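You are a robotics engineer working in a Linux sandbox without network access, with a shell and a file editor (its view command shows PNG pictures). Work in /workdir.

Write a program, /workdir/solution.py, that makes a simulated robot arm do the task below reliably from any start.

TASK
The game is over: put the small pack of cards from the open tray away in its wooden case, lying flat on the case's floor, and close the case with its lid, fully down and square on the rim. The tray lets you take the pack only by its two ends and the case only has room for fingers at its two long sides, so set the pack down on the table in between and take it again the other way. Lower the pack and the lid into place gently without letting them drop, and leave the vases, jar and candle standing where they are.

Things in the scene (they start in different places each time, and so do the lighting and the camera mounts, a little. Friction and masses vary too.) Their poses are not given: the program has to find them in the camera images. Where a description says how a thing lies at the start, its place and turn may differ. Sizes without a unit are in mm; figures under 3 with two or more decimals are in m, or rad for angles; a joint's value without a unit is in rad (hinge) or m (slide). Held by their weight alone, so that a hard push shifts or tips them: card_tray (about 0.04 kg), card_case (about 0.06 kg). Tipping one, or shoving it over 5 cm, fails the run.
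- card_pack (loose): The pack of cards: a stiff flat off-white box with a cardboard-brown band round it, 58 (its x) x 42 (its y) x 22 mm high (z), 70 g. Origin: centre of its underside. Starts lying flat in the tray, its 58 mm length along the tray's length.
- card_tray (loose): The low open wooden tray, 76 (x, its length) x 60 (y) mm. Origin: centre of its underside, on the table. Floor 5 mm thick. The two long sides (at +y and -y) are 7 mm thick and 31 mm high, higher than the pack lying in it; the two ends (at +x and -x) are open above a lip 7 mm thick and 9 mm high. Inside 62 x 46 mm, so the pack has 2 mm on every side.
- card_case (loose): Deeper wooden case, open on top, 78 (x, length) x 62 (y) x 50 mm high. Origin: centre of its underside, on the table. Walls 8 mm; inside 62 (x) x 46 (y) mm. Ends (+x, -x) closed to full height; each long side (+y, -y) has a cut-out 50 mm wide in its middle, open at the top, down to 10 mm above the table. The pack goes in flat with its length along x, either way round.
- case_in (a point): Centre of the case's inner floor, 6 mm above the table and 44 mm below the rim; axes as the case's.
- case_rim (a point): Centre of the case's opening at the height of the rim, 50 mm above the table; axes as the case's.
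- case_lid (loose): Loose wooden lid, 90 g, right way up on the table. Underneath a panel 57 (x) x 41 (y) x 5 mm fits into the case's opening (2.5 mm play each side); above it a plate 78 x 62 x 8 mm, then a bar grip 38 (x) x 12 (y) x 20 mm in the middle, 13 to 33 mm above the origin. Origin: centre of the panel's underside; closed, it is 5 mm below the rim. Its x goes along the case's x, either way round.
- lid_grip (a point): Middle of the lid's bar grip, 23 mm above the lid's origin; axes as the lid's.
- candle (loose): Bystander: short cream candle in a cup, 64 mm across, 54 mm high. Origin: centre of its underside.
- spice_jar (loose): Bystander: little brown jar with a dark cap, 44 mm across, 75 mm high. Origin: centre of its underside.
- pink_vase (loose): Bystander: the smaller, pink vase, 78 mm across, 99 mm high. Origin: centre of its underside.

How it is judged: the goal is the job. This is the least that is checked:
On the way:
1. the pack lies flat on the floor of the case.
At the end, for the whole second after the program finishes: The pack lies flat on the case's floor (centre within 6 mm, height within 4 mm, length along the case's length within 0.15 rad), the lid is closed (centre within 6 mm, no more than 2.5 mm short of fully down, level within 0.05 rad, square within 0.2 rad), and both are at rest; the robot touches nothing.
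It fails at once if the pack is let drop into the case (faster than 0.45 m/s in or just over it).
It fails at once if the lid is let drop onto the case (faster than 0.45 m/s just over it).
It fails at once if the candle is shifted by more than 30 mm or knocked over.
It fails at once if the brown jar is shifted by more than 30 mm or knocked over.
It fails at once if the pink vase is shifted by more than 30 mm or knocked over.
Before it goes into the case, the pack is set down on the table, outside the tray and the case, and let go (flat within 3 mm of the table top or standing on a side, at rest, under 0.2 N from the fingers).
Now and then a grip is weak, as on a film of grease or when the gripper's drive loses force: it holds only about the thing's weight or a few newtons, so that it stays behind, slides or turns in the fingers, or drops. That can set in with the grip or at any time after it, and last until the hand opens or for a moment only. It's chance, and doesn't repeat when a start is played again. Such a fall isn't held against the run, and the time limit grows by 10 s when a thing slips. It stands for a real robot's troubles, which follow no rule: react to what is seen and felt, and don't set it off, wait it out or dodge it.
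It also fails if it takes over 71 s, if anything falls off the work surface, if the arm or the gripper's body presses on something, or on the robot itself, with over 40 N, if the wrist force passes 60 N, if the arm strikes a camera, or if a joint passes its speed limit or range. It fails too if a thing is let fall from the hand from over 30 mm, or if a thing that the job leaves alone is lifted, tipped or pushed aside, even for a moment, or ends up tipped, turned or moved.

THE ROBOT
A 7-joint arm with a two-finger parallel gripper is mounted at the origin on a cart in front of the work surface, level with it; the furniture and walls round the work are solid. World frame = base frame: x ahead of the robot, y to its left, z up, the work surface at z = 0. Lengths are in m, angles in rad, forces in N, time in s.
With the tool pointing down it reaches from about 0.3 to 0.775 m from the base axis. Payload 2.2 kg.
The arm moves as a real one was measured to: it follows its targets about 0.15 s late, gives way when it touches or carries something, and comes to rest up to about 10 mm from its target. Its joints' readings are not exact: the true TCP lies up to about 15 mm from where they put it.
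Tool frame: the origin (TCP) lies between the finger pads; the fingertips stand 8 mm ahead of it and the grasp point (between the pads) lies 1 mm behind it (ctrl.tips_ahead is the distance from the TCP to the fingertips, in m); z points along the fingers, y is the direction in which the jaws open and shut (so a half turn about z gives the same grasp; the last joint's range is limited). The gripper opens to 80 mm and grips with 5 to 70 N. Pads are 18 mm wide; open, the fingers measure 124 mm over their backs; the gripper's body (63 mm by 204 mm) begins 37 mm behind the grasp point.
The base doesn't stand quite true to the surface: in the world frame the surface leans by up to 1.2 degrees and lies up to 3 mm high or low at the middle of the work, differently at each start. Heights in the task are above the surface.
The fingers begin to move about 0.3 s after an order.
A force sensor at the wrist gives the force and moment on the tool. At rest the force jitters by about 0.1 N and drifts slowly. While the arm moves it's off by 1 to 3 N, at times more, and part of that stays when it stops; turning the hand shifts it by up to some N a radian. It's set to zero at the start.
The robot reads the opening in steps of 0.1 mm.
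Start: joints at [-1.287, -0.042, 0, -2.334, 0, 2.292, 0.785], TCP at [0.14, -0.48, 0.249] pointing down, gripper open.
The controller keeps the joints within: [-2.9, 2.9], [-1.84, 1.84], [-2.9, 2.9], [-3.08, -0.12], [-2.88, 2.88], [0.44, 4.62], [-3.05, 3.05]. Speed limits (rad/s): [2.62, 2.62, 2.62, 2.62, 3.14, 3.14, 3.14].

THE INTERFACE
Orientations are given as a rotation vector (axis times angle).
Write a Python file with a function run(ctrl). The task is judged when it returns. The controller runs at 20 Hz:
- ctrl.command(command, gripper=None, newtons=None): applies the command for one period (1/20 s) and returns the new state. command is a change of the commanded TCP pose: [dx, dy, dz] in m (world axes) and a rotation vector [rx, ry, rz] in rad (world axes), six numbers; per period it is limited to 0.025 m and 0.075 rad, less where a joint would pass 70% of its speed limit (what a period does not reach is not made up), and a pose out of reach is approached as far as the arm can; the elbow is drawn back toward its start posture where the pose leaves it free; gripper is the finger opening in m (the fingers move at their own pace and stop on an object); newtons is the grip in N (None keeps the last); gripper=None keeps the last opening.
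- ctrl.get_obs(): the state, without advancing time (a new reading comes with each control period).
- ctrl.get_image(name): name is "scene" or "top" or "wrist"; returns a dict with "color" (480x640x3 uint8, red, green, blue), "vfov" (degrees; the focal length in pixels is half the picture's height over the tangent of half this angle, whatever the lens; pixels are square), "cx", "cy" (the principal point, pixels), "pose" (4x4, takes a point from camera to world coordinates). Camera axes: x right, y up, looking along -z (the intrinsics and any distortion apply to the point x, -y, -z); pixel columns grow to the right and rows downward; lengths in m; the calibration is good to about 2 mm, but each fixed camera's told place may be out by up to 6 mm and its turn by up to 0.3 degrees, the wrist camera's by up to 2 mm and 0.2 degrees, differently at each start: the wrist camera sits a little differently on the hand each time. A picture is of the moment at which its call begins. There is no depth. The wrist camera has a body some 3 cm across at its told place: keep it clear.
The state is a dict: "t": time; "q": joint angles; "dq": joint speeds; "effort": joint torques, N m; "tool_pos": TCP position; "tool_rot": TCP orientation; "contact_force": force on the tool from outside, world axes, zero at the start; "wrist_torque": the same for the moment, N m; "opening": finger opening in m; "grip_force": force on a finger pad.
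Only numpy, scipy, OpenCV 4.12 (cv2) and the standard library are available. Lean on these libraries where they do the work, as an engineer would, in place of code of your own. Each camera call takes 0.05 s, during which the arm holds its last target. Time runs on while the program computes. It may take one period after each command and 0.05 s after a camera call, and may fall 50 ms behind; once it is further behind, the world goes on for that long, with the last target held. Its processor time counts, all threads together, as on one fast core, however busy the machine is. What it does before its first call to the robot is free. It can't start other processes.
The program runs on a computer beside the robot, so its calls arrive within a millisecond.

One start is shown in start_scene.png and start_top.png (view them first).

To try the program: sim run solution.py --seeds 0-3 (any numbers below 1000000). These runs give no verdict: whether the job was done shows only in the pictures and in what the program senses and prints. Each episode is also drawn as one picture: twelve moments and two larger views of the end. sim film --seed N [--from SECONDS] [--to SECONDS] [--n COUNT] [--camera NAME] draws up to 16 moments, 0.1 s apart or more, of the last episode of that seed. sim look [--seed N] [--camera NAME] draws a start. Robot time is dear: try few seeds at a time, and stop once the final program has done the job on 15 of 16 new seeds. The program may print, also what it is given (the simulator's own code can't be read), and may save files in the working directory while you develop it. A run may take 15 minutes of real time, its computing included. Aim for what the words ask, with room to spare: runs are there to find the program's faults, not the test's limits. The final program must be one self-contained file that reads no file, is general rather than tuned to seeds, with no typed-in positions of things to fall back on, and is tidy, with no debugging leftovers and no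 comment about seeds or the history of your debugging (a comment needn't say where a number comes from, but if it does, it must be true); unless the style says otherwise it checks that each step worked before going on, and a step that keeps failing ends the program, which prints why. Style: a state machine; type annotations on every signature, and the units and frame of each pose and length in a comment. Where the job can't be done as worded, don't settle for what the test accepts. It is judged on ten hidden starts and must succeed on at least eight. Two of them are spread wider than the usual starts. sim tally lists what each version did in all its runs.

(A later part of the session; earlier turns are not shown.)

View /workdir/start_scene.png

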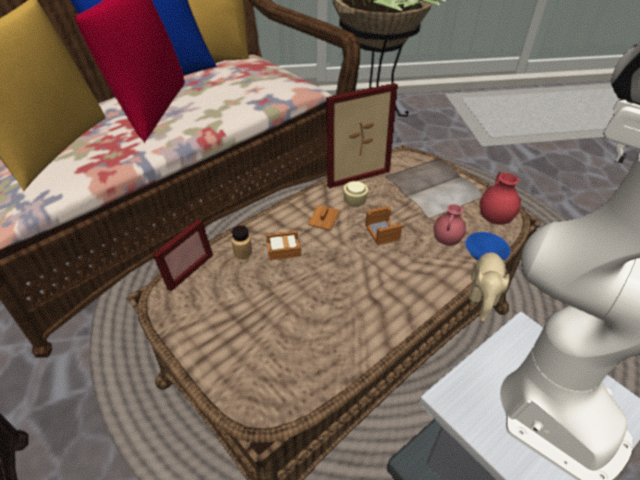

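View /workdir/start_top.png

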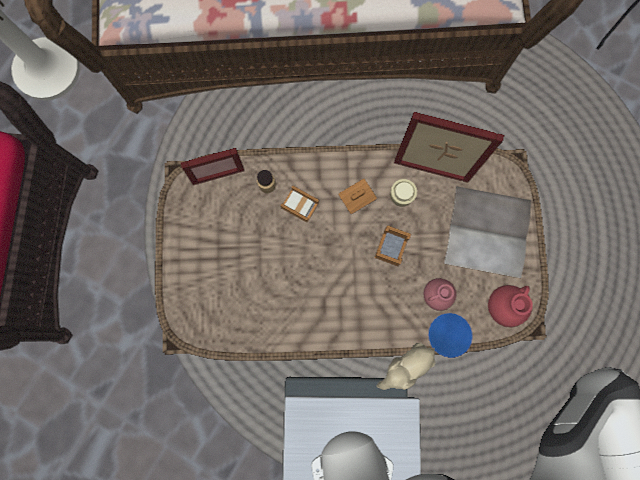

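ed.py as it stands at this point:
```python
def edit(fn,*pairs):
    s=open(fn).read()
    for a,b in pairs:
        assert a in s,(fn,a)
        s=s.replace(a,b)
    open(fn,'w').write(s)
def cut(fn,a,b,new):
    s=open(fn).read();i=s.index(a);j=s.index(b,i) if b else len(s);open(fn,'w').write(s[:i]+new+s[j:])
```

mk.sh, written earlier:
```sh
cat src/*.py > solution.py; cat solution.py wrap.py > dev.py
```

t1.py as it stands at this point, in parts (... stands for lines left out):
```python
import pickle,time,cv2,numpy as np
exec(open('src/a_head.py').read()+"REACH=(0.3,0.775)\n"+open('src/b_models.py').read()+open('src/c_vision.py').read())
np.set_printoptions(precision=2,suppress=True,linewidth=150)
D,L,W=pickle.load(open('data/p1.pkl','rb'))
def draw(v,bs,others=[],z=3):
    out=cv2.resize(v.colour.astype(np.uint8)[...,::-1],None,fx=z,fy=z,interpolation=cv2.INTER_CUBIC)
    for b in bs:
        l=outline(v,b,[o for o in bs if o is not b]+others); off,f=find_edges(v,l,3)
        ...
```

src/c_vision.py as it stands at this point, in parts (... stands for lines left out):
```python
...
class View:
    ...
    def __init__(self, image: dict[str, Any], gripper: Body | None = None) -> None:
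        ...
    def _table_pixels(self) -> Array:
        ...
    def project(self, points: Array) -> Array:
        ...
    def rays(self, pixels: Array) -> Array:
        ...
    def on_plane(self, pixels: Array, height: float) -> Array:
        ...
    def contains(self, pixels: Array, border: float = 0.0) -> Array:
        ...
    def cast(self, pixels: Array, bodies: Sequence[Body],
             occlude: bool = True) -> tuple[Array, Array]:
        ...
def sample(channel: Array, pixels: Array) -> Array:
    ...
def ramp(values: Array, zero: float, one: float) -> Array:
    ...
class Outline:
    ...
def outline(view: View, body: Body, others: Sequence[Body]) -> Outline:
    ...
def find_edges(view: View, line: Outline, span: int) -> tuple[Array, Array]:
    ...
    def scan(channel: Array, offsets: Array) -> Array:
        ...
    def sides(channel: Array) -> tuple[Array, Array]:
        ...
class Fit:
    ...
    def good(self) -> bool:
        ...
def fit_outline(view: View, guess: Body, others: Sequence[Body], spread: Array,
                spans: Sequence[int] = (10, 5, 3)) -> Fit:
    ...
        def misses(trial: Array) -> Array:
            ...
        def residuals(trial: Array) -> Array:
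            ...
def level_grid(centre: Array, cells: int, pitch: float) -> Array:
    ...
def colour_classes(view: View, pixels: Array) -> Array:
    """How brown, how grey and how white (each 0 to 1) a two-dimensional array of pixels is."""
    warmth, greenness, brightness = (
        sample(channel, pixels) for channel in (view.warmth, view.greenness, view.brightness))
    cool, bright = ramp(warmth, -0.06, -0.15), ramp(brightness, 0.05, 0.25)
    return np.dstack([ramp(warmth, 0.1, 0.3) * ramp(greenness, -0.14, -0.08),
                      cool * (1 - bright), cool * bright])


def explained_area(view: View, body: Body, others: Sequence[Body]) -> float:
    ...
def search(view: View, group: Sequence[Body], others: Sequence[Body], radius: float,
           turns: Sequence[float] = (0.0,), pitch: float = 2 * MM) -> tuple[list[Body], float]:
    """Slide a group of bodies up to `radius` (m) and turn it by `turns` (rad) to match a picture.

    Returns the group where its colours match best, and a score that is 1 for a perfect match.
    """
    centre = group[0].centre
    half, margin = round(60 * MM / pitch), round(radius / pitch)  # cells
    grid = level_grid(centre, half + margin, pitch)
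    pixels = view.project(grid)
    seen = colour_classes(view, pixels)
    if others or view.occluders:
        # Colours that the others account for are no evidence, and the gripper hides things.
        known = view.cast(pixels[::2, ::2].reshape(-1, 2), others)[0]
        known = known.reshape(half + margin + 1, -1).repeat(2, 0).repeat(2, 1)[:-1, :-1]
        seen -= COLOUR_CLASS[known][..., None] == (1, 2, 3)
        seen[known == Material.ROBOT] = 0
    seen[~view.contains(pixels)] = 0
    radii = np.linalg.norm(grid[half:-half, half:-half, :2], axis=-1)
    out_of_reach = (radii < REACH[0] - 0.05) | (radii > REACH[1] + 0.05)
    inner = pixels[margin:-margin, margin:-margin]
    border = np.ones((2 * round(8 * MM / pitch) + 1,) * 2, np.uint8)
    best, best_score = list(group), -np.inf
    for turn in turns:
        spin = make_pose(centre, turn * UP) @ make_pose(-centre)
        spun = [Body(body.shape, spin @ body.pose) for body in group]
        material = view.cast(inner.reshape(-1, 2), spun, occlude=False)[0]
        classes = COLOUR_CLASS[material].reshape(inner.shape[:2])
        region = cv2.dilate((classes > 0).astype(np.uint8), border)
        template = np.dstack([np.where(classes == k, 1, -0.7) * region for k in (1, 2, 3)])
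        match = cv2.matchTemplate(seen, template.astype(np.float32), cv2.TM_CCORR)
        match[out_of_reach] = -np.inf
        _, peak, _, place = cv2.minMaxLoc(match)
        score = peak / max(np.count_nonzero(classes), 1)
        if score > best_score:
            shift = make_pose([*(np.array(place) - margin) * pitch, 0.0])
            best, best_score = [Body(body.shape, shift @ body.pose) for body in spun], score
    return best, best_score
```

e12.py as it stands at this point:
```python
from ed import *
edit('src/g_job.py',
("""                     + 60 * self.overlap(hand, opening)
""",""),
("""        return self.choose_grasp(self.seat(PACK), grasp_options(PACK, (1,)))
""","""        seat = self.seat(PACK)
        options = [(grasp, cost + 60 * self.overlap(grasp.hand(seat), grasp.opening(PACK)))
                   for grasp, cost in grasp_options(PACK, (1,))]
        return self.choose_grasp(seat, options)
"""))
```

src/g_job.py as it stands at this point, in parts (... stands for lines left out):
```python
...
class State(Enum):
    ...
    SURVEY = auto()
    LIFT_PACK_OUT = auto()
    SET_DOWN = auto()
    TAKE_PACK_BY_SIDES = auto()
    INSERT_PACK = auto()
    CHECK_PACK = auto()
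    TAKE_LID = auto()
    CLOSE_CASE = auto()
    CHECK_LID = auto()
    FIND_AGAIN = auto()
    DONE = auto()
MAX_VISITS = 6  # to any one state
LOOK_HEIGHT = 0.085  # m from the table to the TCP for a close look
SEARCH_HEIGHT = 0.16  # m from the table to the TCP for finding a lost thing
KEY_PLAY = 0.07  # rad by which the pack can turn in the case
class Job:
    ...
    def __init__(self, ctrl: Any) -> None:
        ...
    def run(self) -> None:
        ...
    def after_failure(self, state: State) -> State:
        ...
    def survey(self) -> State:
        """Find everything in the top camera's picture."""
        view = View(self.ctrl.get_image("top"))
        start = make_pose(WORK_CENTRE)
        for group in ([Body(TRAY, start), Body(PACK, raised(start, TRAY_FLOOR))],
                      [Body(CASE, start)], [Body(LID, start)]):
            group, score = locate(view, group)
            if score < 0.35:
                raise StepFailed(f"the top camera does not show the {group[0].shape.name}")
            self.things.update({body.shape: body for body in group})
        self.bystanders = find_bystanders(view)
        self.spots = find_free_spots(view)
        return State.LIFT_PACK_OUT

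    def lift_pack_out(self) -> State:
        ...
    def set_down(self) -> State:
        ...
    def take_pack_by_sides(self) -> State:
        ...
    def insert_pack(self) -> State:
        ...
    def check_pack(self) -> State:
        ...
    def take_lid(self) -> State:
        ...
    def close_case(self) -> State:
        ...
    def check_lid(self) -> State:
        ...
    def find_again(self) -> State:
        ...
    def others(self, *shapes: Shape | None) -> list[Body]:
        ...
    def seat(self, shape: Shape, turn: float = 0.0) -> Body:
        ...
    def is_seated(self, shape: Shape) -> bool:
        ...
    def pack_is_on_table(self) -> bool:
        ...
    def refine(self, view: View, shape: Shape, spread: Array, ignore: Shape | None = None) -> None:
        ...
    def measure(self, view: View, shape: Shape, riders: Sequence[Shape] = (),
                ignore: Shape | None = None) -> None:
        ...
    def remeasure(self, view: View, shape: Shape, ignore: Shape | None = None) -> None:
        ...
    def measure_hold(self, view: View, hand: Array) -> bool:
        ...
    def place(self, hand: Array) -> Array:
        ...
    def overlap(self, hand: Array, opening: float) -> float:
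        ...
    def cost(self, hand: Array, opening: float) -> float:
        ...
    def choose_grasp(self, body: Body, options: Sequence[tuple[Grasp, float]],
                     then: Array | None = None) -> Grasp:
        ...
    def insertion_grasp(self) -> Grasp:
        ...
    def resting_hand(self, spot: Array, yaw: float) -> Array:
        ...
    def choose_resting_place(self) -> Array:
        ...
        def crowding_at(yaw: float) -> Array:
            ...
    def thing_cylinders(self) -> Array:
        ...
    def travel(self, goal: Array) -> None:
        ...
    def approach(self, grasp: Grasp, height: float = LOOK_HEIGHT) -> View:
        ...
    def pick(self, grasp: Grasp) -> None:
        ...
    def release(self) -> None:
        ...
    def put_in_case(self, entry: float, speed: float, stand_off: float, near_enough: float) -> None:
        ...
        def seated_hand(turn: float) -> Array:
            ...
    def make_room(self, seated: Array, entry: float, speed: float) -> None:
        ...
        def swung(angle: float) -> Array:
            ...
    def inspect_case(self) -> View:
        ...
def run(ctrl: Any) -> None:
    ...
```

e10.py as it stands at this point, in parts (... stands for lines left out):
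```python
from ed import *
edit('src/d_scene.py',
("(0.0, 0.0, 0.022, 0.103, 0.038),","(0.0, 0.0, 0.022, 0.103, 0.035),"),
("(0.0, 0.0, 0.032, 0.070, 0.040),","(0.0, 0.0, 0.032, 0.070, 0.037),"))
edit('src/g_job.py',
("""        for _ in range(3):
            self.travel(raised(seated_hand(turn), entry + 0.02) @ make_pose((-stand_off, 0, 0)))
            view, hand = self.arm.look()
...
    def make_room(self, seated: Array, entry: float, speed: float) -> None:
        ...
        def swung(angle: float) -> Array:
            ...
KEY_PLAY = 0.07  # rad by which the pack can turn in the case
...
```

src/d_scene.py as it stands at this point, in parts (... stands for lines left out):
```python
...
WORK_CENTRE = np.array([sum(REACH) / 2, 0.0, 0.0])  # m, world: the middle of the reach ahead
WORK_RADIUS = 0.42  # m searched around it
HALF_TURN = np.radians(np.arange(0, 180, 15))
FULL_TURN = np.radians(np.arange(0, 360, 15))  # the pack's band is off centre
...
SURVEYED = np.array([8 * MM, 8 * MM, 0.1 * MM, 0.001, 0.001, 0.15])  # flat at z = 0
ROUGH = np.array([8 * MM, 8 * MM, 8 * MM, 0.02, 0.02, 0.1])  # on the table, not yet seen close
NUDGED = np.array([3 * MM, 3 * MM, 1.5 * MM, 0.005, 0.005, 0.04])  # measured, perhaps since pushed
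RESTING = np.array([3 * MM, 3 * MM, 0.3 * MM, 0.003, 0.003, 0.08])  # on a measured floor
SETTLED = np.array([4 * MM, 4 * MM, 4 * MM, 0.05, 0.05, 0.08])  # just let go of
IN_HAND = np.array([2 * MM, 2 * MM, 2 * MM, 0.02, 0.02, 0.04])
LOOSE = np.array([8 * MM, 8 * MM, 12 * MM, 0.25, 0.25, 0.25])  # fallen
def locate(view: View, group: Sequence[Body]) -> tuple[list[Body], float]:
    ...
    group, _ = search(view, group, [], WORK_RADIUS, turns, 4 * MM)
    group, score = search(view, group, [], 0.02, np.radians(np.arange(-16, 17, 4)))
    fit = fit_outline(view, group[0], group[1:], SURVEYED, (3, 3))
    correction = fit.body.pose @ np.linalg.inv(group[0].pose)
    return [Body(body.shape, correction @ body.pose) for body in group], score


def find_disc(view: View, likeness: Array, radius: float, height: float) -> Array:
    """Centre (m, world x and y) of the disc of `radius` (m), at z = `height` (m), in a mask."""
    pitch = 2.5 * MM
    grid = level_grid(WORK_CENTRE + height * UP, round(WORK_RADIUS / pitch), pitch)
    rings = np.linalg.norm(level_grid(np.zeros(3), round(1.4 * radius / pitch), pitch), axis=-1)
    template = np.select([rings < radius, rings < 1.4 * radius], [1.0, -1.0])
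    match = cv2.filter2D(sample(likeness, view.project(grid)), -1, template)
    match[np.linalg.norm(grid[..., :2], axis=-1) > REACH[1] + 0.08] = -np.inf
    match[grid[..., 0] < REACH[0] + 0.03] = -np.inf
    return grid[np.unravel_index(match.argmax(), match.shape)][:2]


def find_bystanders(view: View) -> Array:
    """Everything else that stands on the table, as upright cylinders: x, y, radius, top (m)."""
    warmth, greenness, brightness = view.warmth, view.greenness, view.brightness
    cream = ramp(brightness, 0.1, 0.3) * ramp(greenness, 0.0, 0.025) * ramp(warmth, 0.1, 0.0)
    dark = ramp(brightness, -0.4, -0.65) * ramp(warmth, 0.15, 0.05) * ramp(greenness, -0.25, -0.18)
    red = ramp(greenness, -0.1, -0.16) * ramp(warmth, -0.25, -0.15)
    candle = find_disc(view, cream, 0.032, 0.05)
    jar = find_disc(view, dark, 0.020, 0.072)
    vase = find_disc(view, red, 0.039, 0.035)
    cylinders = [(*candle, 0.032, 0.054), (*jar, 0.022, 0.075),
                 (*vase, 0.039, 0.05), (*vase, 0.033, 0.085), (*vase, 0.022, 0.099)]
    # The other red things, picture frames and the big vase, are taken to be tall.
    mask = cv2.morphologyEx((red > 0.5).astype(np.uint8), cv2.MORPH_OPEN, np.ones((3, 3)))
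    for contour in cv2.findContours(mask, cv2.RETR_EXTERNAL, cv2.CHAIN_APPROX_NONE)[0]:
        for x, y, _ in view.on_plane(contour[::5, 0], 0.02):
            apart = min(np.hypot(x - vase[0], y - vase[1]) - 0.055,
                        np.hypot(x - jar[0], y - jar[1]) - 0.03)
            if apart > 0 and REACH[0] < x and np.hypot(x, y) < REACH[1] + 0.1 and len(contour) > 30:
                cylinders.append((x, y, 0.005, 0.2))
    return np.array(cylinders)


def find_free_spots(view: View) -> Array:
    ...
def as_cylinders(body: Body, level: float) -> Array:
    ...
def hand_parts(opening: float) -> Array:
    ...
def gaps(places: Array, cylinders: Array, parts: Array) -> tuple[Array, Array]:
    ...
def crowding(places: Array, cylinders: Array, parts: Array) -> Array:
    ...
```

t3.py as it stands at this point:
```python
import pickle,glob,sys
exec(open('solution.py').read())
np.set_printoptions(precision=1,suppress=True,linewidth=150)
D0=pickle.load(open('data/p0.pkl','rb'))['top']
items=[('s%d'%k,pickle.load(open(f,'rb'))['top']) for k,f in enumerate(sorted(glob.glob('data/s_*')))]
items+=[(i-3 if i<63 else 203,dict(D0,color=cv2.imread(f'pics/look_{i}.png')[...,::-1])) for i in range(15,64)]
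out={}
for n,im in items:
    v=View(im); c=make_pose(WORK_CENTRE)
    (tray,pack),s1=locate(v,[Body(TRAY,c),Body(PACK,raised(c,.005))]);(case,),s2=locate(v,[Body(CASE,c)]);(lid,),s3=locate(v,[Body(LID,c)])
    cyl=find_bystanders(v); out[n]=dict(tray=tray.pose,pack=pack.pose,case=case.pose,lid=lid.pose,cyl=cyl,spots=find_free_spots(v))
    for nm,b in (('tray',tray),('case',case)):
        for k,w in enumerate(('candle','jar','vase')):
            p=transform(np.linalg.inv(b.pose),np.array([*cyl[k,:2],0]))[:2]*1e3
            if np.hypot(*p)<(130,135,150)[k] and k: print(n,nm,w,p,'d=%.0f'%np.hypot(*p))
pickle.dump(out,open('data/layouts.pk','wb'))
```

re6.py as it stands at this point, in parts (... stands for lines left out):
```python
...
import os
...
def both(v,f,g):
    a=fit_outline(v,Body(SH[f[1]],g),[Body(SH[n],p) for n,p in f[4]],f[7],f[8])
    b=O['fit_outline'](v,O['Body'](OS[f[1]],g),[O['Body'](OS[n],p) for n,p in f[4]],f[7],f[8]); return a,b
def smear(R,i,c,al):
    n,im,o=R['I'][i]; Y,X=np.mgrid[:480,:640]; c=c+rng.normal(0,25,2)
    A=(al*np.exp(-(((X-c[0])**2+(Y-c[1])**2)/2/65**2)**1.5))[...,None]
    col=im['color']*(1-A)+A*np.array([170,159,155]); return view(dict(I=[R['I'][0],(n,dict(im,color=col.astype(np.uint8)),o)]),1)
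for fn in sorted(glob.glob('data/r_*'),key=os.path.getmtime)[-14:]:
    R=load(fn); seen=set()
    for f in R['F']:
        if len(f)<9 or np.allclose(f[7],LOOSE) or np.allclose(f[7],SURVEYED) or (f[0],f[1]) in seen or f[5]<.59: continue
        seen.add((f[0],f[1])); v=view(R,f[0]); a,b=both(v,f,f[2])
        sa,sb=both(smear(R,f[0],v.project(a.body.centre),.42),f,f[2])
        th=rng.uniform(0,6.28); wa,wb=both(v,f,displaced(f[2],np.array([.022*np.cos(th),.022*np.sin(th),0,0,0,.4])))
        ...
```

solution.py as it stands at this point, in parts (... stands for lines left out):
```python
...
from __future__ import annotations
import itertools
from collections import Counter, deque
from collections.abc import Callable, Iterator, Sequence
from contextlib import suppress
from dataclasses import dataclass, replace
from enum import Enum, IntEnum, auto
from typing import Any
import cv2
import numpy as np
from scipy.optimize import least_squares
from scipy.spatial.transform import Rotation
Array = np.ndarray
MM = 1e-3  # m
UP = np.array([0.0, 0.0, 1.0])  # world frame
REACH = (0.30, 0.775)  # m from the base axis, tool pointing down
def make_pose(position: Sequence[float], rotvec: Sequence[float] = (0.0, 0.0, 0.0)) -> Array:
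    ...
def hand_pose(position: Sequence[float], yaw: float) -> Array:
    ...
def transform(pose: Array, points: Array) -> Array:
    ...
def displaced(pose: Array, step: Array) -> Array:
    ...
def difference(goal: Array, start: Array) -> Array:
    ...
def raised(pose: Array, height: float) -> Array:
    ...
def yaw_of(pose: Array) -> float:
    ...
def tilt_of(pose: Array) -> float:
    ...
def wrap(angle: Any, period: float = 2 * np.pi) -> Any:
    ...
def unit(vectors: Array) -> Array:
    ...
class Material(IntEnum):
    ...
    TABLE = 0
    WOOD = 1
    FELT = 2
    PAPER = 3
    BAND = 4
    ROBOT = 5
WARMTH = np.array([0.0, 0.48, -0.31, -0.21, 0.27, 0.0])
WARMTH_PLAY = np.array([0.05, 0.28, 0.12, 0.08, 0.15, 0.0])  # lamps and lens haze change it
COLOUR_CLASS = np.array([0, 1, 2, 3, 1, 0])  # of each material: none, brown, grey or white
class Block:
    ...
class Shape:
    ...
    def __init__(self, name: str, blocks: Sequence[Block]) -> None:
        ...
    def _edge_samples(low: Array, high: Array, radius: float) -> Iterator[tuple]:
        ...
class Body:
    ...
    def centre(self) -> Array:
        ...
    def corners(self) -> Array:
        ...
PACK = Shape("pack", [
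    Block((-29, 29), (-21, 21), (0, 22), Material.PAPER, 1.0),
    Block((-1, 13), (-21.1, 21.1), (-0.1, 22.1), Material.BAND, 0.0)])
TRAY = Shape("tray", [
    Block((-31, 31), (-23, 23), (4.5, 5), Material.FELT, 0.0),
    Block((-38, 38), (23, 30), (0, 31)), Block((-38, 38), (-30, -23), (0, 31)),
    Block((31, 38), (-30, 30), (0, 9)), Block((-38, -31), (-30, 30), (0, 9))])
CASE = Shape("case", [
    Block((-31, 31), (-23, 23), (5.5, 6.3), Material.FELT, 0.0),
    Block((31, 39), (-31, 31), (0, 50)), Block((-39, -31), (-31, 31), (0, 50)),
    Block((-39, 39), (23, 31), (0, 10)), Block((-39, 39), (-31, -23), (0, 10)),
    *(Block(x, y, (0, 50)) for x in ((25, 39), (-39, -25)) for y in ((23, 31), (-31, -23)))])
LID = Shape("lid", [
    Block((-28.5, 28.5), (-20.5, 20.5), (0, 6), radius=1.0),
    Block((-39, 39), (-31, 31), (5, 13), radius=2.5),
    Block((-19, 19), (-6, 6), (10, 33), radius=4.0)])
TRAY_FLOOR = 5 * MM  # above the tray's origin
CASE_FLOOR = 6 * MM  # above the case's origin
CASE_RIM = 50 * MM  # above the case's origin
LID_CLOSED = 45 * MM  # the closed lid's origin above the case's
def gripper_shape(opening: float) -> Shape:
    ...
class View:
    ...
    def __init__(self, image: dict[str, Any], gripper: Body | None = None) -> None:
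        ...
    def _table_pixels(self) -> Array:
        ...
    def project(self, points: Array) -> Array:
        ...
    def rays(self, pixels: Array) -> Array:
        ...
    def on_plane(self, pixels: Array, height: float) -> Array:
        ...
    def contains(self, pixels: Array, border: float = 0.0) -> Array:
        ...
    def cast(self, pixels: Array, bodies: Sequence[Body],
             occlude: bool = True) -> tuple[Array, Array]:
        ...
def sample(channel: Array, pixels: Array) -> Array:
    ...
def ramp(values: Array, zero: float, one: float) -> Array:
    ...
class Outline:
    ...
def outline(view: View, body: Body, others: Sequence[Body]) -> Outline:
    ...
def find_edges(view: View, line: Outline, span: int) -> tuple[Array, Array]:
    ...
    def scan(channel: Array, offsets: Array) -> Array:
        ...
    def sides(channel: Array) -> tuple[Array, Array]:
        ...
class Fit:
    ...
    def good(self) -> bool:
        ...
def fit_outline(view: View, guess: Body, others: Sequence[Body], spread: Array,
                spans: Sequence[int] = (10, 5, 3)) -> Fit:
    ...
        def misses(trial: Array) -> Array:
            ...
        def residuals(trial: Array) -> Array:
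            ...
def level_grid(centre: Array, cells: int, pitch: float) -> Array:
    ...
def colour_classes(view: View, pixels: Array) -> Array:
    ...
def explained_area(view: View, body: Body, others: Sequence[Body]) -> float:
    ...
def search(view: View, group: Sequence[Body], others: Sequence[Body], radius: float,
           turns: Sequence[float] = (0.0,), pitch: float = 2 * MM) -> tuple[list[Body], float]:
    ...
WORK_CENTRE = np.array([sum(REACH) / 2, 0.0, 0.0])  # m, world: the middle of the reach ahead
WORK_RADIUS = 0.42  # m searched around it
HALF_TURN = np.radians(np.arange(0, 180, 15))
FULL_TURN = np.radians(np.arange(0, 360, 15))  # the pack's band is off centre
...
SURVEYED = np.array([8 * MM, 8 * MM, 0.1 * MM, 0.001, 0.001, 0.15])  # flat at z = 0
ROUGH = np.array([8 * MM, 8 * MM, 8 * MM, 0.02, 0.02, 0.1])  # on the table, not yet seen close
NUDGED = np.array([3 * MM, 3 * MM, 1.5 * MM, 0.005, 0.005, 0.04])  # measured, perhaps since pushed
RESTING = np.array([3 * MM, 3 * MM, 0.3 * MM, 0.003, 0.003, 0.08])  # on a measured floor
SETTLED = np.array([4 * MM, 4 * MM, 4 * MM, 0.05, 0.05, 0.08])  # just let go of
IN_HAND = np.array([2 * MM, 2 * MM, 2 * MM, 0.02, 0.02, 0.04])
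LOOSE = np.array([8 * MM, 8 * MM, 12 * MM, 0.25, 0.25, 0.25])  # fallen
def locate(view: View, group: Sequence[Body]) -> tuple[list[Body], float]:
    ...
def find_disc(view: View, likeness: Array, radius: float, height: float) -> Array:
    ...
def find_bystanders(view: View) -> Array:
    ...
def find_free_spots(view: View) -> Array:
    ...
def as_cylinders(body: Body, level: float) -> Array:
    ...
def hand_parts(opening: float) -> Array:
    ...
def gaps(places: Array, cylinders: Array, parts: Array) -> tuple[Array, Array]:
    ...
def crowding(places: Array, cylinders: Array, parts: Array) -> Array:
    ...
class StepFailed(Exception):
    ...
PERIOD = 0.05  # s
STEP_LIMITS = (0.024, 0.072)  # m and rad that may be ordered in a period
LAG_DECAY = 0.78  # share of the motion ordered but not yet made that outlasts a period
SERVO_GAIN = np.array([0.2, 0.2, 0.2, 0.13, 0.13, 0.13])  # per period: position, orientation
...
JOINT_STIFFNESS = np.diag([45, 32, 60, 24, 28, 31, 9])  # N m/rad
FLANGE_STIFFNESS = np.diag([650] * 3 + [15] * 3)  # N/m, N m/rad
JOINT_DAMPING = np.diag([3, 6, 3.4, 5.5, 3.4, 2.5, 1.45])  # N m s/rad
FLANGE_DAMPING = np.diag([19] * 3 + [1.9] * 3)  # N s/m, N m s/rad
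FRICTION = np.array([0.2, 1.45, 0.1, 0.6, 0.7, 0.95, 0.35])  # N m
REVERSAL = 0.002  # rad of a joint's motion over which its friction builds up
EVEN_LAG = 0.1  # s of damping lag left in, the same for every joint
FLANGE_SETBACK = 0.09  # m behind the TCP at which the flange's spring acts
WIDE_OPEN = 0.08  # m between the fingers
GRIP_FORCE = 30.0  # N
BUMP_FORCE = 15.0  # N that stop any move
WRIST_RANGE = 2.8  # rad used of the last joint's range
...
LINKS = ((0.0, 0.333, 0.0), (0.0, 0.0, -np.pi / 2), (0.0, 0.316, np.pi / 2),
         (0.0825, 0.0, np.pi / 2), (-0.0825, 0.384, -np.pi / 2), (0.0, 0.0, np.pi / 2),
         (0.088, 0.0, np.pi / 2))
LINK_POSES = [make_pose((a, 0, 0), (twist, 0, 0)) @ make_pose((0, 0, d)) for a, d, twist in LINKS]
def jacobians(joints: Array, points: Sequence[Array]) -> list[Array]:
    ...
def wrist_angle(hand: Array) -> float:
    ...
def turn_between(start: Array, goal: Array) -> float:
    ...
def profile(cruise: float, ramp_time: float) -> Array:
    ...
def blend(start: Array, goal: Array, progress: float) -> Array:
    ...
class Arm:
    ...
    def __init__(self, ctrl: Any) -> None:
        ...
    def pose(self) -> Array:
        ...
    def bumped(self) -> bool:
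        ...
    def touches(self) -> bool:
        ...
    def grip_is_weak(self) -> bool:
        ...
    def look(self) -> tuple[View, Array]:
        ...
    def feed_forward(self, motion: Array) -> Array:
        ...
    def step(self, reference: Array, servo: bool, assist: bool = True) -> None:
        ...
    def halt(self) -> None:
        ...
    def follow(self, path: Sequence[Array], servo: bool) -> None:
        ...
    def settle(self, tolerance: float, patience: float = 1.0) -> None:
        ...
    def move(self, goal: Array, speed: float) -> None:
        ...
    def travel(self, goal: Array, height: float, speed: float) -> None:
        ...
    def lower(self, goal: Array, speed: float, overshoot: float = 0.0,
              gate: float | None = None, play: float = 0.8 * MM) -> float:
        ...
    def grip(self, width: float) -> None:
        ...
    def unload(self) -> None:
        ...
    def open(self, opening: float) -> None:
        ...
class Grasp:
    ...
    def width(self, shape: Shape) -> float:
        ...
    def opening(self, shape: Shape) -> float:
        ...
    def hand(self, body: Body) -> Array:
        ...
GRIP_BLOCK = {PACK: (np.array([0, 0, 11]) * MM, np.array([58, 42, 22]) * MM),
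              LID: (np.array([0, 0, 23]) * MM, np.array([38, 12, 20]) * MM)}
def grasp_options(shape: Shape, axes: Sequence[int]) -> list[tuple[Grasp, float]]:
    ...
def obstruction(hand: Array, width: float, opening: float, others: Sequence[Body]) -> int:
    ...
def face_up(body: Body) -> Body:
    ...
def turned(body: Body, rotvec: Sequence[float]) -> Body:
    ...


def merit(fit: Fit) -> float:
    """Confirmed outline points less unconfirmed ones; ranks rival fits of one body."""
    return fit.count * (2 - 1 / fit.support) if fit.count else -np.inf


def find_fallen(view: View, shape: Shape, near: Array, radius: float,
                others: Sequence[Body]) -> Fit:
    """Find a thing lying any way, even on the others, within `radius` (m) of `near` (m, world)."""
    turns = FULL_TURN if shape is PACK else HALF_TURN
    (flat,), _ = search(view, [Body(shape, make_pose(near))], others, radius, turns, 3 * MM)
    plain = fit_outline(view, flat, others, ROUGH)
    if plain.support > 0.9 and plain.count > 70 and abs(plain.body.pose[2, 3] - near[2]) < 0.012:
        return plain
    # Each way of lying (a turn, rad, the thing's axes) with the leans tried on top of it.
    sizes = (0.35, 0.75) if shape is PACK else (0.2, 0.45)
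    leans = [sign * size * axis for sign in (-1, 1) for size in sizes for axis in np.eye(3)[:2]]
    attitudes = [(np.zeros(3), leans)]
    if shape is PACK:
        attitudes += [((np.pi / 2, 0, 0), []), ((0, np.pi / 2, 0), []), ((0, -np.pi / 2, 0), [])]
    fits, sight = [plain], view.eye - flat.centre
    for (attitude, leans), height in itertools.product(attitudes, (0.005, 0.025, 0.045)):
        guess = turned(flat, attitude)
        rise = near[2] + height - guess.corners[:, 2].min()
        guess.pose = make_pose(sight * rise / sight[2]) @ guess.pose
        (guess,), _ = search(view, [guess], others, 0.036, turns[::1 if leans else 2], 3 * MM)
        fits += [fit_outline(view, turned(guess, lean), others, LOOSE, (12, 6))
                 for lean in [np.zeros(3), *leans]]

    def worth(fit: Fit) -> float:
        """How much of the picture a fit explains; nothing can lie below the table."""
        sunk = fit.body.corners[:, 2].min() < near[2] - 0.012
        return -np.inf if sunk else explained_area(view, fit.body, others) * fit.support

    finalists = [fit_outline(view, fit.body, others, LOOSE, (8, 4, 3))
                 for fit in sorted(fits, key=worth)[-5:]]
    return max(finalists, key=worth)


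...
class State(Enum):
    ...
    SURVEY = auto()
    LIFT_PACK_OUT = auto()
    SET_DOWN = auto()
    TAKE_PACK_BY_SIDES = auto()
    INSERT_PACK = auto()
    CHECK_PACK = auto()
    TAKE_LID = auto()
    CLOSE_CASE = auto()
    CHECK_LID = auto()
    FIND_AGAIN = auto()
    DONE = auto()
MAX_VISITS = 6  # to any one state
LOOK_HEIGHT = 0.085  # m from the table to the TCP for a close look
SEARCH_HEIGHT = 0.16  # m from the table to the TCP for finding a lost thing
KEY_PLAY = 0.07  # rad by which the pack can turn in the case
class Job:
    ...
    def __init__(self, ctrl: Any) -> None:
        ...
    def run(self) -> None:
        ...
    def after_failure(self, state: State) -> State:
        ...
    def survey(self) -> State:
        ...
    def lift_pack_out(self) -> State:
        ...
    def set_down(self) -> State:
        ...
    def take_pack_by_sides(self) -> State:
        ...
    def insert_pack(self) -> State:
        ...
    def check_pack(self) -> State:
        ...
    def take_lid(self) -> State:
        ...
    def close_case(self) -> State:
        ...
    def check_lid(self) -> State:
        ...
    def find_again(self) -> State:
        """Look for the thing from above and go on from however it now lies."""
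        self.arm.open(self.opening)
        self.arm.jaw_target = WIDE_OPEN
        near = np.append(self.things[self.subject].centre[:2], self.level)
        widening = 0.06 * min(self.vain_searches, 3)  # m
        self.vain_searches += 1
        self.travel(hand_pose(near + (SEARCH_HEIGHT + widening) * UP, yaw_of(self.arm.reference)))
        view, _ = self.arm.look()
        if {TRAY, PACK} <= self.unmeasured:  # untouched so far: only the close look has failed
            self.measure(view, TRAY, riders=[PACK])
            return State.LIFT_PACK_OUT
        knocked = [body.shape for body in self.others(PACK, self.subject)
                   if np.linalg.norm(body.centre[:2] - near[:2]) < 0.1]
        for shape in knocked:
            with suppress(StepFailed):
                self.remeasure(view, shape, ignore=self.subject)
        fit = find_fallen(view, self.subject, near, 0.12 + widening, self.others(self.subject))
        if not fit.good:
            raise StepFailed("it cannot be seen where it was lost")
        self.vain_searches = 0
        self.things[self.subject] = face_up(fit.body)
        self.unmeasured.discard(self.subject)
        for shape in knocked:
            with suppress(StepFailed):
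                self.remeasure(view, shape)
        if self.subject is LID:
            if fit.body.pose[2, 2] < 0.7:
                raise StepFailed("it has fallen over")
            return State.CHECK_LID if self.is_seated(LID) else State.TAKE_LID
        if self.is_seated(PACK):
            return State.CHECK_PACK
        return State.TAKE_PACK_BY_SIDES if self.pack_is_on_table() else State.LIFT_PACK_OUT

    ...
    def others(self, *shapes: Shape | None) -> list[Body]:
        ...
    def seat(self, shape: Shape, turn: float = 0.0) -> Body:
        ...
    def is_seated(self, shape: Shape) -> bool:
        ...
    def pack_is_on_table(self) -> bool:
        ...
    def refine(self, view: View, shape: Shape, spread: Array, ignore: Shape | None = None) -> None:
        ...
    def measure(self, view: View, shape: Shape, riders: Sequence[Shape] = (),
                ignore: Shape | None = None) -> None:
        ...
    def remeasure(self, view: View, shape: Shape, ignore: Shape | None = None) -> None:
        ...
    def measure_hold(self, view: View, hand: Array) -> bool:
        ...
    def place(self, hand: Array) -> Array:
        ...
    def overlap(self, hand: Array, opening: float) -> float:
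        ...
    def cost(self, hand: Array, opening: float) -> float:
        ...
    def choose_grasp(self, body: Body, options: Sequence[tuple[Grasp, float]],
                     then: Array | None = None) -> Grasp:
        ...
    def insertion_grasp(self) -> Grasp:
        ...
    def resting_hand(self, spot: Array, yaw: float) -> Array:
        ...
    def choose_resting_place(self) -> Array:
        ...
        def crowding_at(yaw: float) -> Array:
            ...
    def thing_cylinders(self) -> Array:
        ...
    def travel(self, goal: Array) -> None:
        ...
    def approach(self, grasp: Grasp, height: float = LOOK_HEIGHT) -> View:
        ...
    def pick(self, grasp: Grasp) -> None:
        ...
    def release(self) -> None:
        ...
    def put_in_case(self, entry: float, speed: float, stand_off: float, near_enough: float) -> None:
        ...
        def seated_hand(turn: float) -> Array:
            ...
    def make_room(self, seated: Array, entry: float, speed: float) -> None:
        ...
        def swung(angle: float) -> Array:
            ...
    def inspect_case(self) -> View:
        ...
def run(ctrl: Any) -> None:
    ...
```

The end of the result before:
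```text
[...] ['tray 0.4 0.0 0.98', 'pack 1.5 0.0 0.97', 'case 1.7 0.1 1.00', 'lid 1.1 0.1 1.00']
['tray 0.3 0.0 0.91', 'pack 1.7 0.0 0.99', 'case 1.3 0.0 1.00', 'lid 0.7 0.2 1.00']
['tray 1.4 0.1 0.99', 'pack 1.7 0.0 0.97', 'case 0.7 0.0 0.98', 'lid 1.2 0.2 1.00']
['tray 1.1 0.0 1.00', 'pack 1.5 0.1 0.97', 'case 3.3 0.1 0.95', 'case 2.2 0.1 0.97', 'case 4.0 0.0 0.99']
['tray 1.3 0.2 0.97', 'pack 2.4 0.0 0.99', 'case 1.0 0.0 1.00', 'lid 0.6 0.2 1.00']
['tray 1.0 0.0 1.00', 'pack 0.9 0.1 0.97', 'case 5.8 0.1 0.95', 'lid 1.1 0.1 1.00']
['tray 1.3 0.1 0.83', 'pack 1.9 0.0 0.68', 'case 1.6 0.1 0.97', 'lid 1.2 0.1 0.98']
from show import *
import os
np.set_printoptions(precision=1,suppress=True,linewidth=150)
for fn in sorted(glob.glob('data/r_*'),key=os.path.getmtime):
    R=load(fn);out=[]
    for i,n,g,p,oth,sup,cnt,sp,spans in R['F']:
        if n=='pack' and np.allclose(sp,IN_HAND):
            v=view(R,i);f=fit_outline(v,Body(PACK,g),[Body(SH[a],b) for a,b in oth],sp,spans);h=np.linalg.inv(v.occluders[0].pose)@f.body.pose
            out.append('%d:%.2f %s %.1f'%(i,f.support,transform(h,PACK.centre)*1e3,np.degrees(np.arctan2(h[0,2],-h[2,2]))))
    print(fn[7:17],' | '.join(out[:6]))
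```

```bash
cd /workdir && cat > e14.py <<'X'
from ed import *
edit('src/c_vision.py',("ramp(warmth, 0.1, 0.3) * ramp(greenness, -0.14, -0.08)","ramp(warmth, 0.06, 0.22) * ramp(greenness, -0.14, -0.08)"))
edit('src/g_job.py',("if score < 0.35:","if score < 0.15:"))
edit('src/d_scene.py',
('''def find_disc(view: View, likeness: Array, radius: float, height: float) -> Array:
    """Centre (m, world x and y) of the disc of `radius` (m), at z = `height` (m), in a mask."""
''','''def find_disc(view: View, masks: Sequence[Array], radius: float, height: float) -> Array:
    """Centre (m, world x and y) of the best disc of `radius` (m) at z = `height` (m) in masks."""
'''),
("""    match = cv2.filter2D(sample(likeness, view.project(grid)), -1, template)
""","""    pixels = view.project(grid)
    match = np.max([cv2.filter2D(sample(mask, pixels), -1, template) for mask in masks], axis=0)
"""))
cut('src/d_scene.py',"    cream = ramp(","    cylinders = [(*candle",
'''    fades = (1.0, 0.65)  # share of a thing's contrast that a clean and a smeared lens leave
    cream = ramp(brightness, 0.1, 0.3) * ramp(greenness, 0.0, 0.025) * ramp(warmth, 0.1, 0.0)
    neutral = ramp(warmth, 0.15, 0.05) * ramp(greenness, -0.25, -0.18)
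    darks = [ramp(brightness / fade, -0.4, -0.65) * neutral for fade in fades]
    reds = [ramp(greenness / fade, -0.1, -0.16) * ramp(warmth, -0.25, -0.15) for fade in fades]
    candle = find_disc(view, [cream], 0.032, 0.05)
    jar = find_disc(view, darks, 0.020, 0.072)
    vase = find_disc(view, reds, 0.039, 0.035)
''')
edit('src/d_scene.py',("(red > 0.5)","(reds[0] > 0.5)"))
X
python3 e14.py; sh mk.sh; awk 'length>100{print FILENAME":"FNR": "length}' src/*.py; python3 re7.py; cp data/layouts.pk data/layouts0.pk; python3 t3.py >/dev/null; python3 - <<'X'
import pickle,numpy as np
A=pickle.load(open('data/layouts0.pk','rb'));B=pickle.load(open('data/layouts.pk','rb'))
for k in A:
    d=[np.abs(A[k][n]-B[k][n])[:2,3].max()*1e3 for n in ('tray','case','lid')]+list(np.abs(A[k]['cyl'][:3,:2]-B[k]['cyl'][:3,:2]).max(1)*1e3)
    if max(d)>2.6: print(k,np.round(d,1))
X
```

```text
[0.85 0.73 0.5  0.89 0.71 0.56 0.97 0.93 0.7  0.   0.   0.  ]
[0.83 0.7  0.52 0.92 0.78 0.63 0.96 0.93 0.74 0.   2.5  0.  ]
[0.82 0.72 0.54 0.92 0.76 0.53 0.96 0.9  0.6  0.   0.   0.  ]
[  0.79   0.64   0.48   0.83   0.47   0.24   0.96   0.9    0.63   0.   253.5    2.5 ]
[0.83 0.69 0.54 0.71 0.54 0.38 0.96 0.9  0.68 2.5  0.   0.  ]
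[0.82 0.68 0.5  0.9  0.76 0.64 0.97 0.93 0.71 0.   2.5  0.  ]
[0.83 0.67 0.48 0.9  0.77 0.52 0.96 0.91 0.62 0.   2.5  0.  ]
[0.78 0.66 0.53 0.79 0.62 0.48 0.97 0.92 0.74 0.   2.5  2.5 ]
[0.83 0.69 0.56 0.9  0.75 0.59 0.97 0.94 0.75 0.   2.5  0.  ]
[0.77 0.62 0.46 0.89 0.72 0.47 0.96 0.88 0.5  2.5  0.   0.  ]
[0.84 0.78 0.69 0.86 0.74 0.61 0.96 0.94 0.85 0.   2.5  0.  ]
[0.84 0.78 0.69 0.86 0.75 0.64 0.96 0.94 0.86 0.   2.5  0.  ]
[0.83 0.69 0.54 0.92 0.79 0.62 0.96 0.93 0.77 0.   2.5  0.  ]
[0.82 0.72 0.58 0.92 0.76 0.52 0.96 0.91 0.63 0.   0.   0.  ]
[0.78 0.69 0.56 0.81 0.57 0.41 0.95 0.92 0.78 0.   2.5  0.  ]
[0.84 0.71 0.5  0.84 0.55 0.28 0.97 0.9  0.59 0.   0.   0.  ]
[0.85 0.72 0.59 0.81 0.6  0.38 0.96 0.91 0.73 0.   2.5  0.  ]
[0.82 0.68 0.5  0.9  0.76 0.65 0.97 0.92 0.7  0.   2.5  0.  ]
['tray 1.3 0.0 1.00', 'pack 0.1 0.0 0.96', 'case 1.1 0.1 0.81', 'pack 1.2 0.0 0.97', 'case 2.6 0.0 0.97', 'lid 1.3 0.3 1.00']
['tray 1.4 0.0 0.84', 'pack 0.7 0.1 0.99', 'pack 0.8 0.0 0.99', 'case 1.6 0.0 0.97', 'pack 2.2 0.0 0.99', 'case 1.6 0.0 0.98', 'lid 0.9 0.1 1.00']
['tray 1.5 0.1 0.92', 'pack 0.2 0.0 0.99', 'case 2.3 0.1 0.95', 'lid 1.4 0.2 1.00']
['tray 0.4 0.0 0.90', 'pack 1.7 0.0 0.98', 'case 2.3 0.1 1.00', 'lid 1.1 0.1 1.00']
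['tray 1.5 0.0 0.94', 'pack 0.9 0.0 0.97', 'case 0.9 0.0 0.99', 'lid 1.1 0.1 1.00']
['tray 1.5 0.0 0.98', 'pack 1.4 0.2 0.98', 'pack 0.6 0.0 0.98', 'case 2.4 0.0 0.95', 'case 1.8 0.0 0.99', 'case 3.4 0.0 0.93', 'pack 1.3 0.1 0.97', 'case 1.2 0.1 0.99', 'case 2.3 0.0 0.99']
['tray 1.2 0.0 0.99', 'pack 0.9 0.0 0.99', 'case 0.4 0.1 1.00', 'lid 0.7 0.1 1.00']
['tray 0.4 0.0 0.98', 'pack 1.5 0.0 0.97', 'case 1.7 0.1 1.00', 'lid 1.1 0.1 1.00']
['tray 0.3 0.0 0.91', 'pack 1.7 0.0 0.99', 'case 1.3 0.0 1.00', 'lid 0.7 0.2 1.00']
['tray 1.4 0.1 0.99', 'pack 1.7 0.0 0.97', 'case 0.7 0.0 0.98', 'lid 1.2 0.2 1.00']
['tray 1.1 0.0 1.00', 'pack 1.5 0.1 0.97', 'case 1.5 0.0 0.95', 'case 2.2 0.1 0.97', 'case 1.2 0.0 0.99']
['tray 1.3 0.2 0.97', 'pack 2.4 0.0 0.99', 'case 1.0 0.0 1.00', 'lid 0.6 0.2 1.00']
['tray 1.0 0.0 1.00', 'pack 0.9 0.1 0.97', 'case 2.0 0.1 0.94', 'lid 1.1 0.1 1.00']
['tray 1.3 0.1 0.83', 'pack 1.9 0.0 0.68', 'case 1.6 0.1 0.97', 'lid 1.1 0.1 0.98']
```

```bash
cd /workdir && cat > re8.py <<'X'
exec(open('re6.py').read().split("for fn in sorted")[0])
outs=[]
for fn in sorted(glob.glob('data/r_*'),key=os.path.getmtime):
    R=load(fn); done=set()
    for f in R['F']:
        if len(f)<9 or f[0] in done or R['I'][f[0]][0]!='wrist' or R['I'][f[0]][2]['tool_pos'][2]<.14 or f[1] not in('pack','lid') or not np.allclose(f[7],ROUGH) or f[8]!=(10,5,3): continue
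        done.add(f[0]); v=view(R,f[0]); near=f[2][:3,3].copy(); near[:2]=R['I'][f[0]][2]['tool_pos'][:2]
        a=find_fallen(v,SH[f[1]],near,.12,[Body(SH[n],p) for n,p in f[4]]); b=O['find_fallen'](v,OS[f[1]],near,.12,[O['Body'](OS[n],p) for n,p in f[4]])
        print(fn[-8:],f[0],f[1],'%.2f %d | %.2f %d  d %.1f tilt %.0f %.0f'%(a.support,a.count,b.support,b.count,np.linalg.norm(a.body.centre-b.body.centre)*1e3,np.degrees(tilt_of(a.body.pose)),np.degrees(tilt_of(b.body.pose))))
X
python3 re8.py
```

```text
3116.pkl 3 pack 0.99 85 | 0.98 84  d 0.0 tilt 0 0
3116.pkl 8 pack 0.99 139 | 0.99 139  d 0.0 tilt 1 1
6984.pkl 5 pack 0.99 157 | 0.95 150  d 0.1 tilt 1 1
6984.pkl 7 pack 0.98 138 | 0.98 138  d 0.0 tilt 1 1
7646.pkl 9 pack 0.93 79 | 1.00 80  d 7.3 tilt 0 4
7646.pkl 17 pack 1.00 80 | 1.00 80  d 0.0 tilt 2 2
4600.pkl 4 pack 0.95 106 | 0.94 104  d 0.9 tilt 42 42
4600.pkl 5 pack 0.98 105 | 0.96 103  d 0.6 tilt 42 41
4600.pkl 9 pack 1.00 165 | 0.98 161  d 0.0 tilt 0 0
1068.pkl 7 pack 0.89 126 | 0.88 124  d 0.3 tilt 86 86
1068.pkl 11 pack 0.99 147 | 0.99 146  d 0.0 tilt 1 1
2374.pkl 11 lid 0.99 95 | 0.99 95  d 0.0 tilt 27 27
2374.pkl 13 lid 0.88 85 | 0.83 80  d 3.6 tilt 34 20
2374.pkl 14 lid 0.99 74 | 0.99 74  d 0.0 tilt 27 27
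2374.pkl 16 lid 0.99 79 | 0.99 79  d 0.0 tilt 27 27
2374.pkl 18 lid 0.93 93 | 0.93 93  d 0.0 tilt 31 31
2374.pkl 20 lid 1.00 80 | 1.00 80  d 0.0 tilt 27 27
4836.pkl 11 lid 1.00 102 | 1.00 102  d 0.0 tilt 1 1
2263.pkl 7 pack 0.96 126 | 0.95 125  d 0.0 tilt 85 85
2263.pkl 8 pack 0.95 119 | 0.93 117  d 0.0 tilt 85 85
2263.pkl 12 pack 0.98 138 | 0.98 138  d 0.0 tilt 0 0
0106.pkl 6 pack 0.99 139 | 0.99 139  d 0.0 tilt 1 1
0106.pkl 17 lid 0.99 95 | 0.99 95  d 0.0 tilt 27 27
9266.pkl 10 lid 1.00 104 | 1.00 104  d 0.0 tilt 2 2
0947.pkl 6 pack 0.98 138 | 0.98 138  d 0.0 tilt 1 1
```

```bash
cd /workdir && sed -i 's/if plain.support > 0.9 and plain.count/if plain.support > 0.96 and plain.count/' src/f_plan.py && sh mk.sh && awk 'length>100{print FILENAME":"FNR": "length}' src/*.py; python3 re8.py | awk '$10>0.5'; sed -n '/^def find_edges/,/^@dataclass/p' solution.py
```

```text
4600.pkl 4 pack 0.95 106 | 0.94 104  d 0.9 tilt 42 42
4600.pkl 5 pack 0.98 105 | 0.96 103  d 0.6 tilt 42 41
2374.pkl 13 lid 0.88 85 | 0.83 80  d 3.6 tilt 34 20
def find_edges(view: View, line: Outline, span: int) -> tuple[Array, Array]:
    """Offset (pixels, up to `span` along each normal) of the real edge, and whether found."""
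    across = 1.5 * line.normals[:, None, ::-1] * (1, -1)

    def scan(channel: Array, offsets: Array) -> Array:
        """A channel at offsets (pixels) along each normal, averaged along the edge."""
        track = line.pixels[:, None] + offsets[..., None] * line.normals[:, None]
        return sum(sample(channel, track + k * across) for k in (-1, 0, 1)) / 3

    def sides(channel: Array) -> tuple[Array, Array]:
        """A channel just behind and just ahead of every candidate offset."""
        values = scan(channel, np.arange(-span - 3, span + 4))
        means = (values[:, :-2] + values[:, 1:-1] + values[:, 2:]) / 3
        return means[:, :-4], means[:, 4:]

    (behind, ahead), (inside, outside) = sides(view.warmth), sides(view.brightness)
    sharpness = np.tanh(np.linalg.norm([(ahead - behind) / 0.2, (outside - inside) / 0.4,
                                        np.subtract(*sides(view.greenness)) / 0.07], axis=0))
    expected = (WARMTH[line.ahead] - WARMTH[line.behind])[:, None]
    expected[np.abs(expected) < 0.15] = np.inf
    # A smear on the lens fades the colours toward the table's, but leaves their edges sharp.
    score = (ahead - behind) / expected
    faded = 0.6 * sharpness * ramp((ahead - behind) * np.sign(1 / expected), 0.015, 0.05)
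    for warmth, material in ((behind, line.behind[:, None]), (ahead, line.ahead[:, None])):
        usual, play = WARMTH[material], WARMTH_PLAY[material]
        score -= 4 * np.maximum(np.abs(warmth - usual) - play, 0)
        faded -= 6 * np.maximum(np.abs(warmth - usual / 2) - np.maximum(np.abs(usual) / 2, play), 0)
    score = np.maximum(score, faded)
    if line.top.any() or line.flank.any():
        # The pack's top is told from felt by being bright. Its flanks take on the colour of
        # whichever lamp lights them, so any sharp change of colour serves as their edge.
        dim = ramp(inside, 0.22, 0.08)
        sharp = sharpness * dim * ramp(behind, 0.2, 0.1)
        # A crease is a lasting step in brightness, unlike the thin dark line of the box's flap.
        beyond = scan(view.brightness, np.arange(2 - span, span + 8))
        brightest = np.lib.stride_tricks.sliding_window_view(beyond, 6, axis=1).max(2)
        drop = inside - np.where(line.crease[:, None], np.maximum(outside, brightest), outside)
        lit = np.maximum(score, np.tanh(drop / 0.5)) - dim
        score = np.where(line.top[:, None], lit, np.maximum(score, line.flank[:, None] * sharp))
    score -= 0.2 * np.linspace(-1, 1, 2 * span + 1) ** 2
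    # The fine position comes from how much of the plain side's colour each pixel holds. The other
    # side, the wooden one or else the body's own, darkens toward its rounded edge.
    direction = np.where(line.ahead == Material.WOOD, -1, 1)
    offsets = (score.argmax(1) - span)[:, None] + direction[:, None] * np.arange(-2.5, 3.0, 0.5)
    colour = scan(view.colour, offsets)
    shaded, change = colour[:, :1], colour[:, -1:] - colour[:, :1]
    hue = change - (change * unit(shaded)).sum(2, keepdims=True) * unit(shaded)
    axis = np.where(np.linalg.norm(hue, axis=2, keepdims=True) > 7, hue, change)
    share = ((colour - shaded) * axis).sum(2) / np.maximum((axis * axis).sum(2), 1e-6)
    width = np.trapezoid(np.clip(share, -0.2, 1.2), dx=0.5, axis=1)  # pixels of the plain side
    return offsets[:, -1] - direction * width, score.max(1) > 0.3


@dataclass
```

```bash
cd /workdir && python3 - <<'X'
from ed import *
edit('src/c_vision.py',("""    # A smear on the lens fades the colours toward the table's, but leaves their edges sharp.
    score = (ahead - behind) / expected
""","""    score = (ahead - behind) / expected
    # A smear on the lens fades the colours toward the table's, but leaves their edges sharp.
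"""))
X
sh mk.sh; md5sum solution.py; sim run solution.py --seeds 400-403 2>&1 | tee f3.log
```

```text
29496d719845642d603b59717ba1053e  solution.py
seed 400: ran (45.52 s, 0.67 s of it while the program computed)
  peaks (forces smoothed over 0.04 s; joint_speed as a share of its limit): {'wrist_N': 4.41, 'joint_speed': 0.44}
  printed:
      0.1 s  SURVEY
      0.6 s  LIFT_PACK_OUT
      9.7 s  SET_DOWN
     15.8 s  TAKE_PACK_BY_SIDES
     21.5 s  INSERT_PACK
     29.9 s  CHECK_PACK
     31.6 s  TAKE_LID
     37.0 s  CLOSE_CASE
     43.1 s  CHECK_LID
     44.2 s  Done: the pack is in the case, the lid closed.
seed 401: ran (41.44 s, 0.64 s of it while the program computed)
  peaks (forces smoothed over 0.04 s; joint_speed as a share of its limit): {'wrist_N': 3.98, 'joint_speed': 0.44}
  printed:
      0.1 s  SURVEY
      0.5 s  LIFT_PACK_OUT
      8.4 s  SET_DOWN
     14.0 s  TAKE_PACK_BY_SIDES
     19.6 s  INSERT_PACK
     27.2 s  CHECK_PACK
     28.5 s  TAKE_LID
     33.8 s  CLOSE_CASE
     39.0 s  CHECK_LID
     40.1 s  Done: the pack is in the case, the lid closed.
seed 402: ran (36.35 s, 1.3 s of it while the program computed)
  peaks (forces smoothed over 0.04 s; joint_speed as a share of its limit): {'wrist_N': 7.76, 'joint_speed': 0.24}
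  printed:
      0.1 s  SURVEY
      0.6 s  LIFT_PACK_OUT
             pack: the hand was stopped 18 mm short of it
      6.8 s  FIND_AGAIN
      8.7 s  LIFT_PACK_OUT
             pack: the hand was stopped 17 mm short of it
     12.0 s  FIND_AGAIN
     13.9 s  LIFT_PACK_OUT
             pack: the hand was stopped 17 mm short of it
     17.3 s  FIND_AGAIN
     19.2 s  LIFT_PACK_OUT
             pack: the hand was stopped 17 mm short of it
     22.6 s  FIND_AGAIN
     24.5 s  LIFT_PACK_OUT
             pack: the hand was stopped 17 mm short of it
     27.8 s  FIND_AGAIN
     29.8 s  LIFT_PACK_OUT
             pack: the hand was stopped 17 mm short of it
     33.1 s  FIND_AGAIN
    Giving up after 6 tries of LIFT_PACK_OUT. Last fault: pack: the hand was stopped 17 mm short of it
seed 403: ran (44.47 s, 0.67 s of it while the program computed)
  peaks (forces smoothed over 0.04 s; joint_speed as a share of its limit): {'wrist_N': 5.74, 'joint_speed': 0.4}
  printed:
      0.1 s  SURVEY
      0.6 s  LIFT_PACK_OUT
      9.3 s  SET_DOWN
     15.0 s  TAKE_PACK_BY_SIDES
     20.6 s  INSERT_PACK
     27.7 s  CHECK_PACK
     29.5 s  TAKE_LID
     35.8 s  CLOSE_CASE
     41.7 s  CHECK_LID
     43.2 s  Done: the pack is in the case, the lid closed.
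seed 400 drawn, picture: /workdir/pics/film_51_400.png
seed 401 drawn, picture: /workdir/pics/film_51_401.png
seed 402 drawn, picture: /workdir/pics/film_51_402.png
seed 403 drawn, picture: /workdir/pics/film_51_403.png
4 run
```

View /workdir/pics/film_51_402.png

```bash
cd /workdir && sim tally | tail -3; sim look --seed 402 --camera top
```

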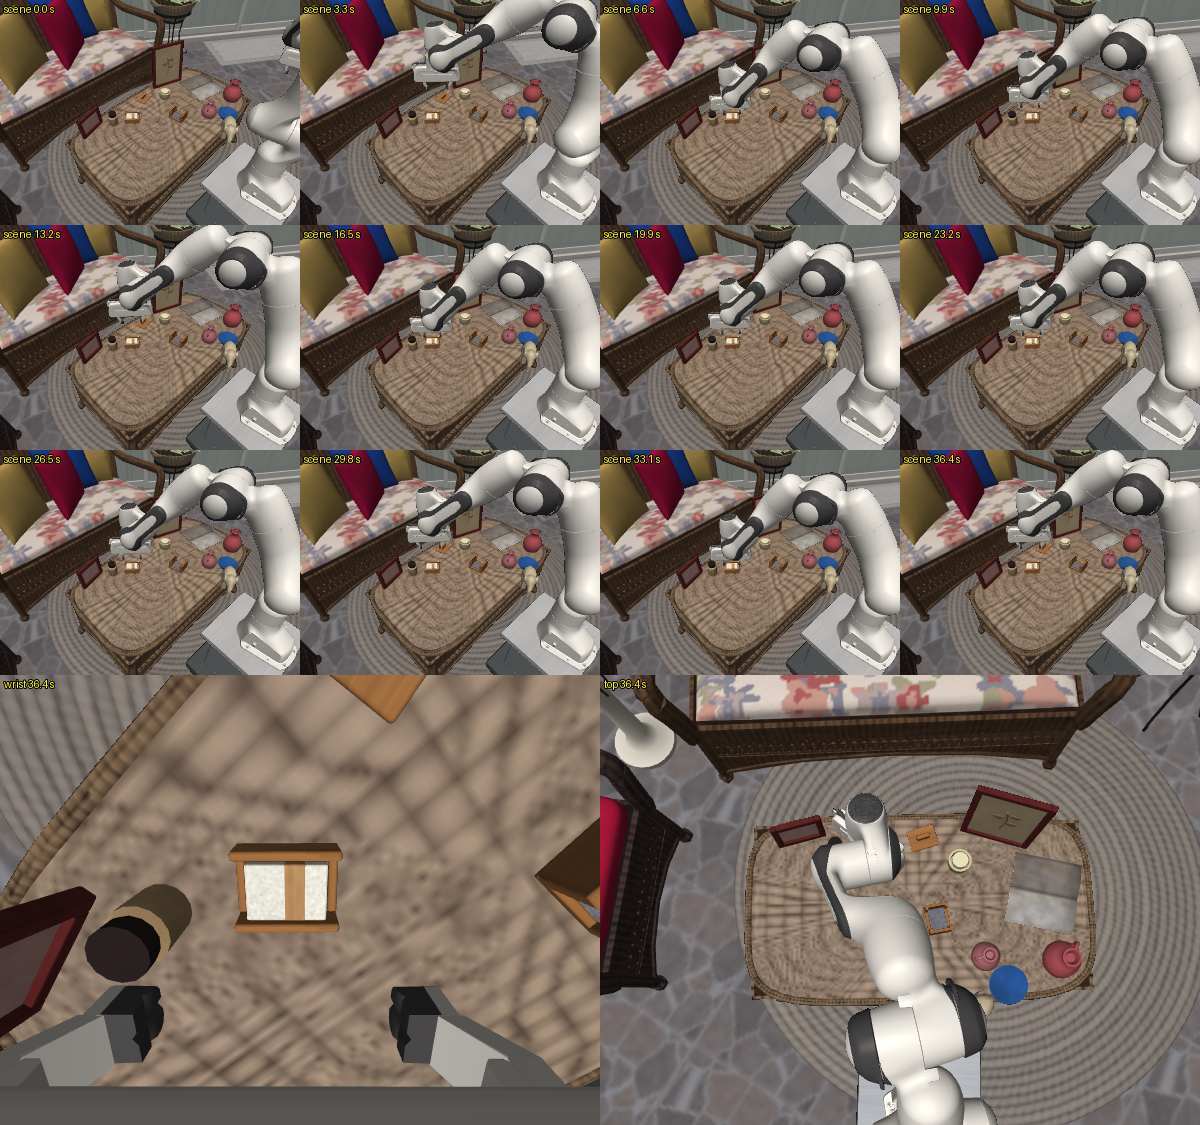

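```text
version 19, solution.py: 4 runs, on seeds 300-303; peak wrist force 6 N, highest fall 0 mm, largest shift of a thing to be left alone 0 mm
version 20, diag.py: 1 runs, on seeds 301; peak wrist force 6 N, highest fall 0 mm, largest shift of a thing to be left alone 0 mm
version 21, solution.py as it stands: 4 runs, on seeds 400-403; peak wrist force 8 N, highest fall 0 mm, largest shift of a thing to be left alone 3 mm
picture: /workdir/pics/look_65.png
```

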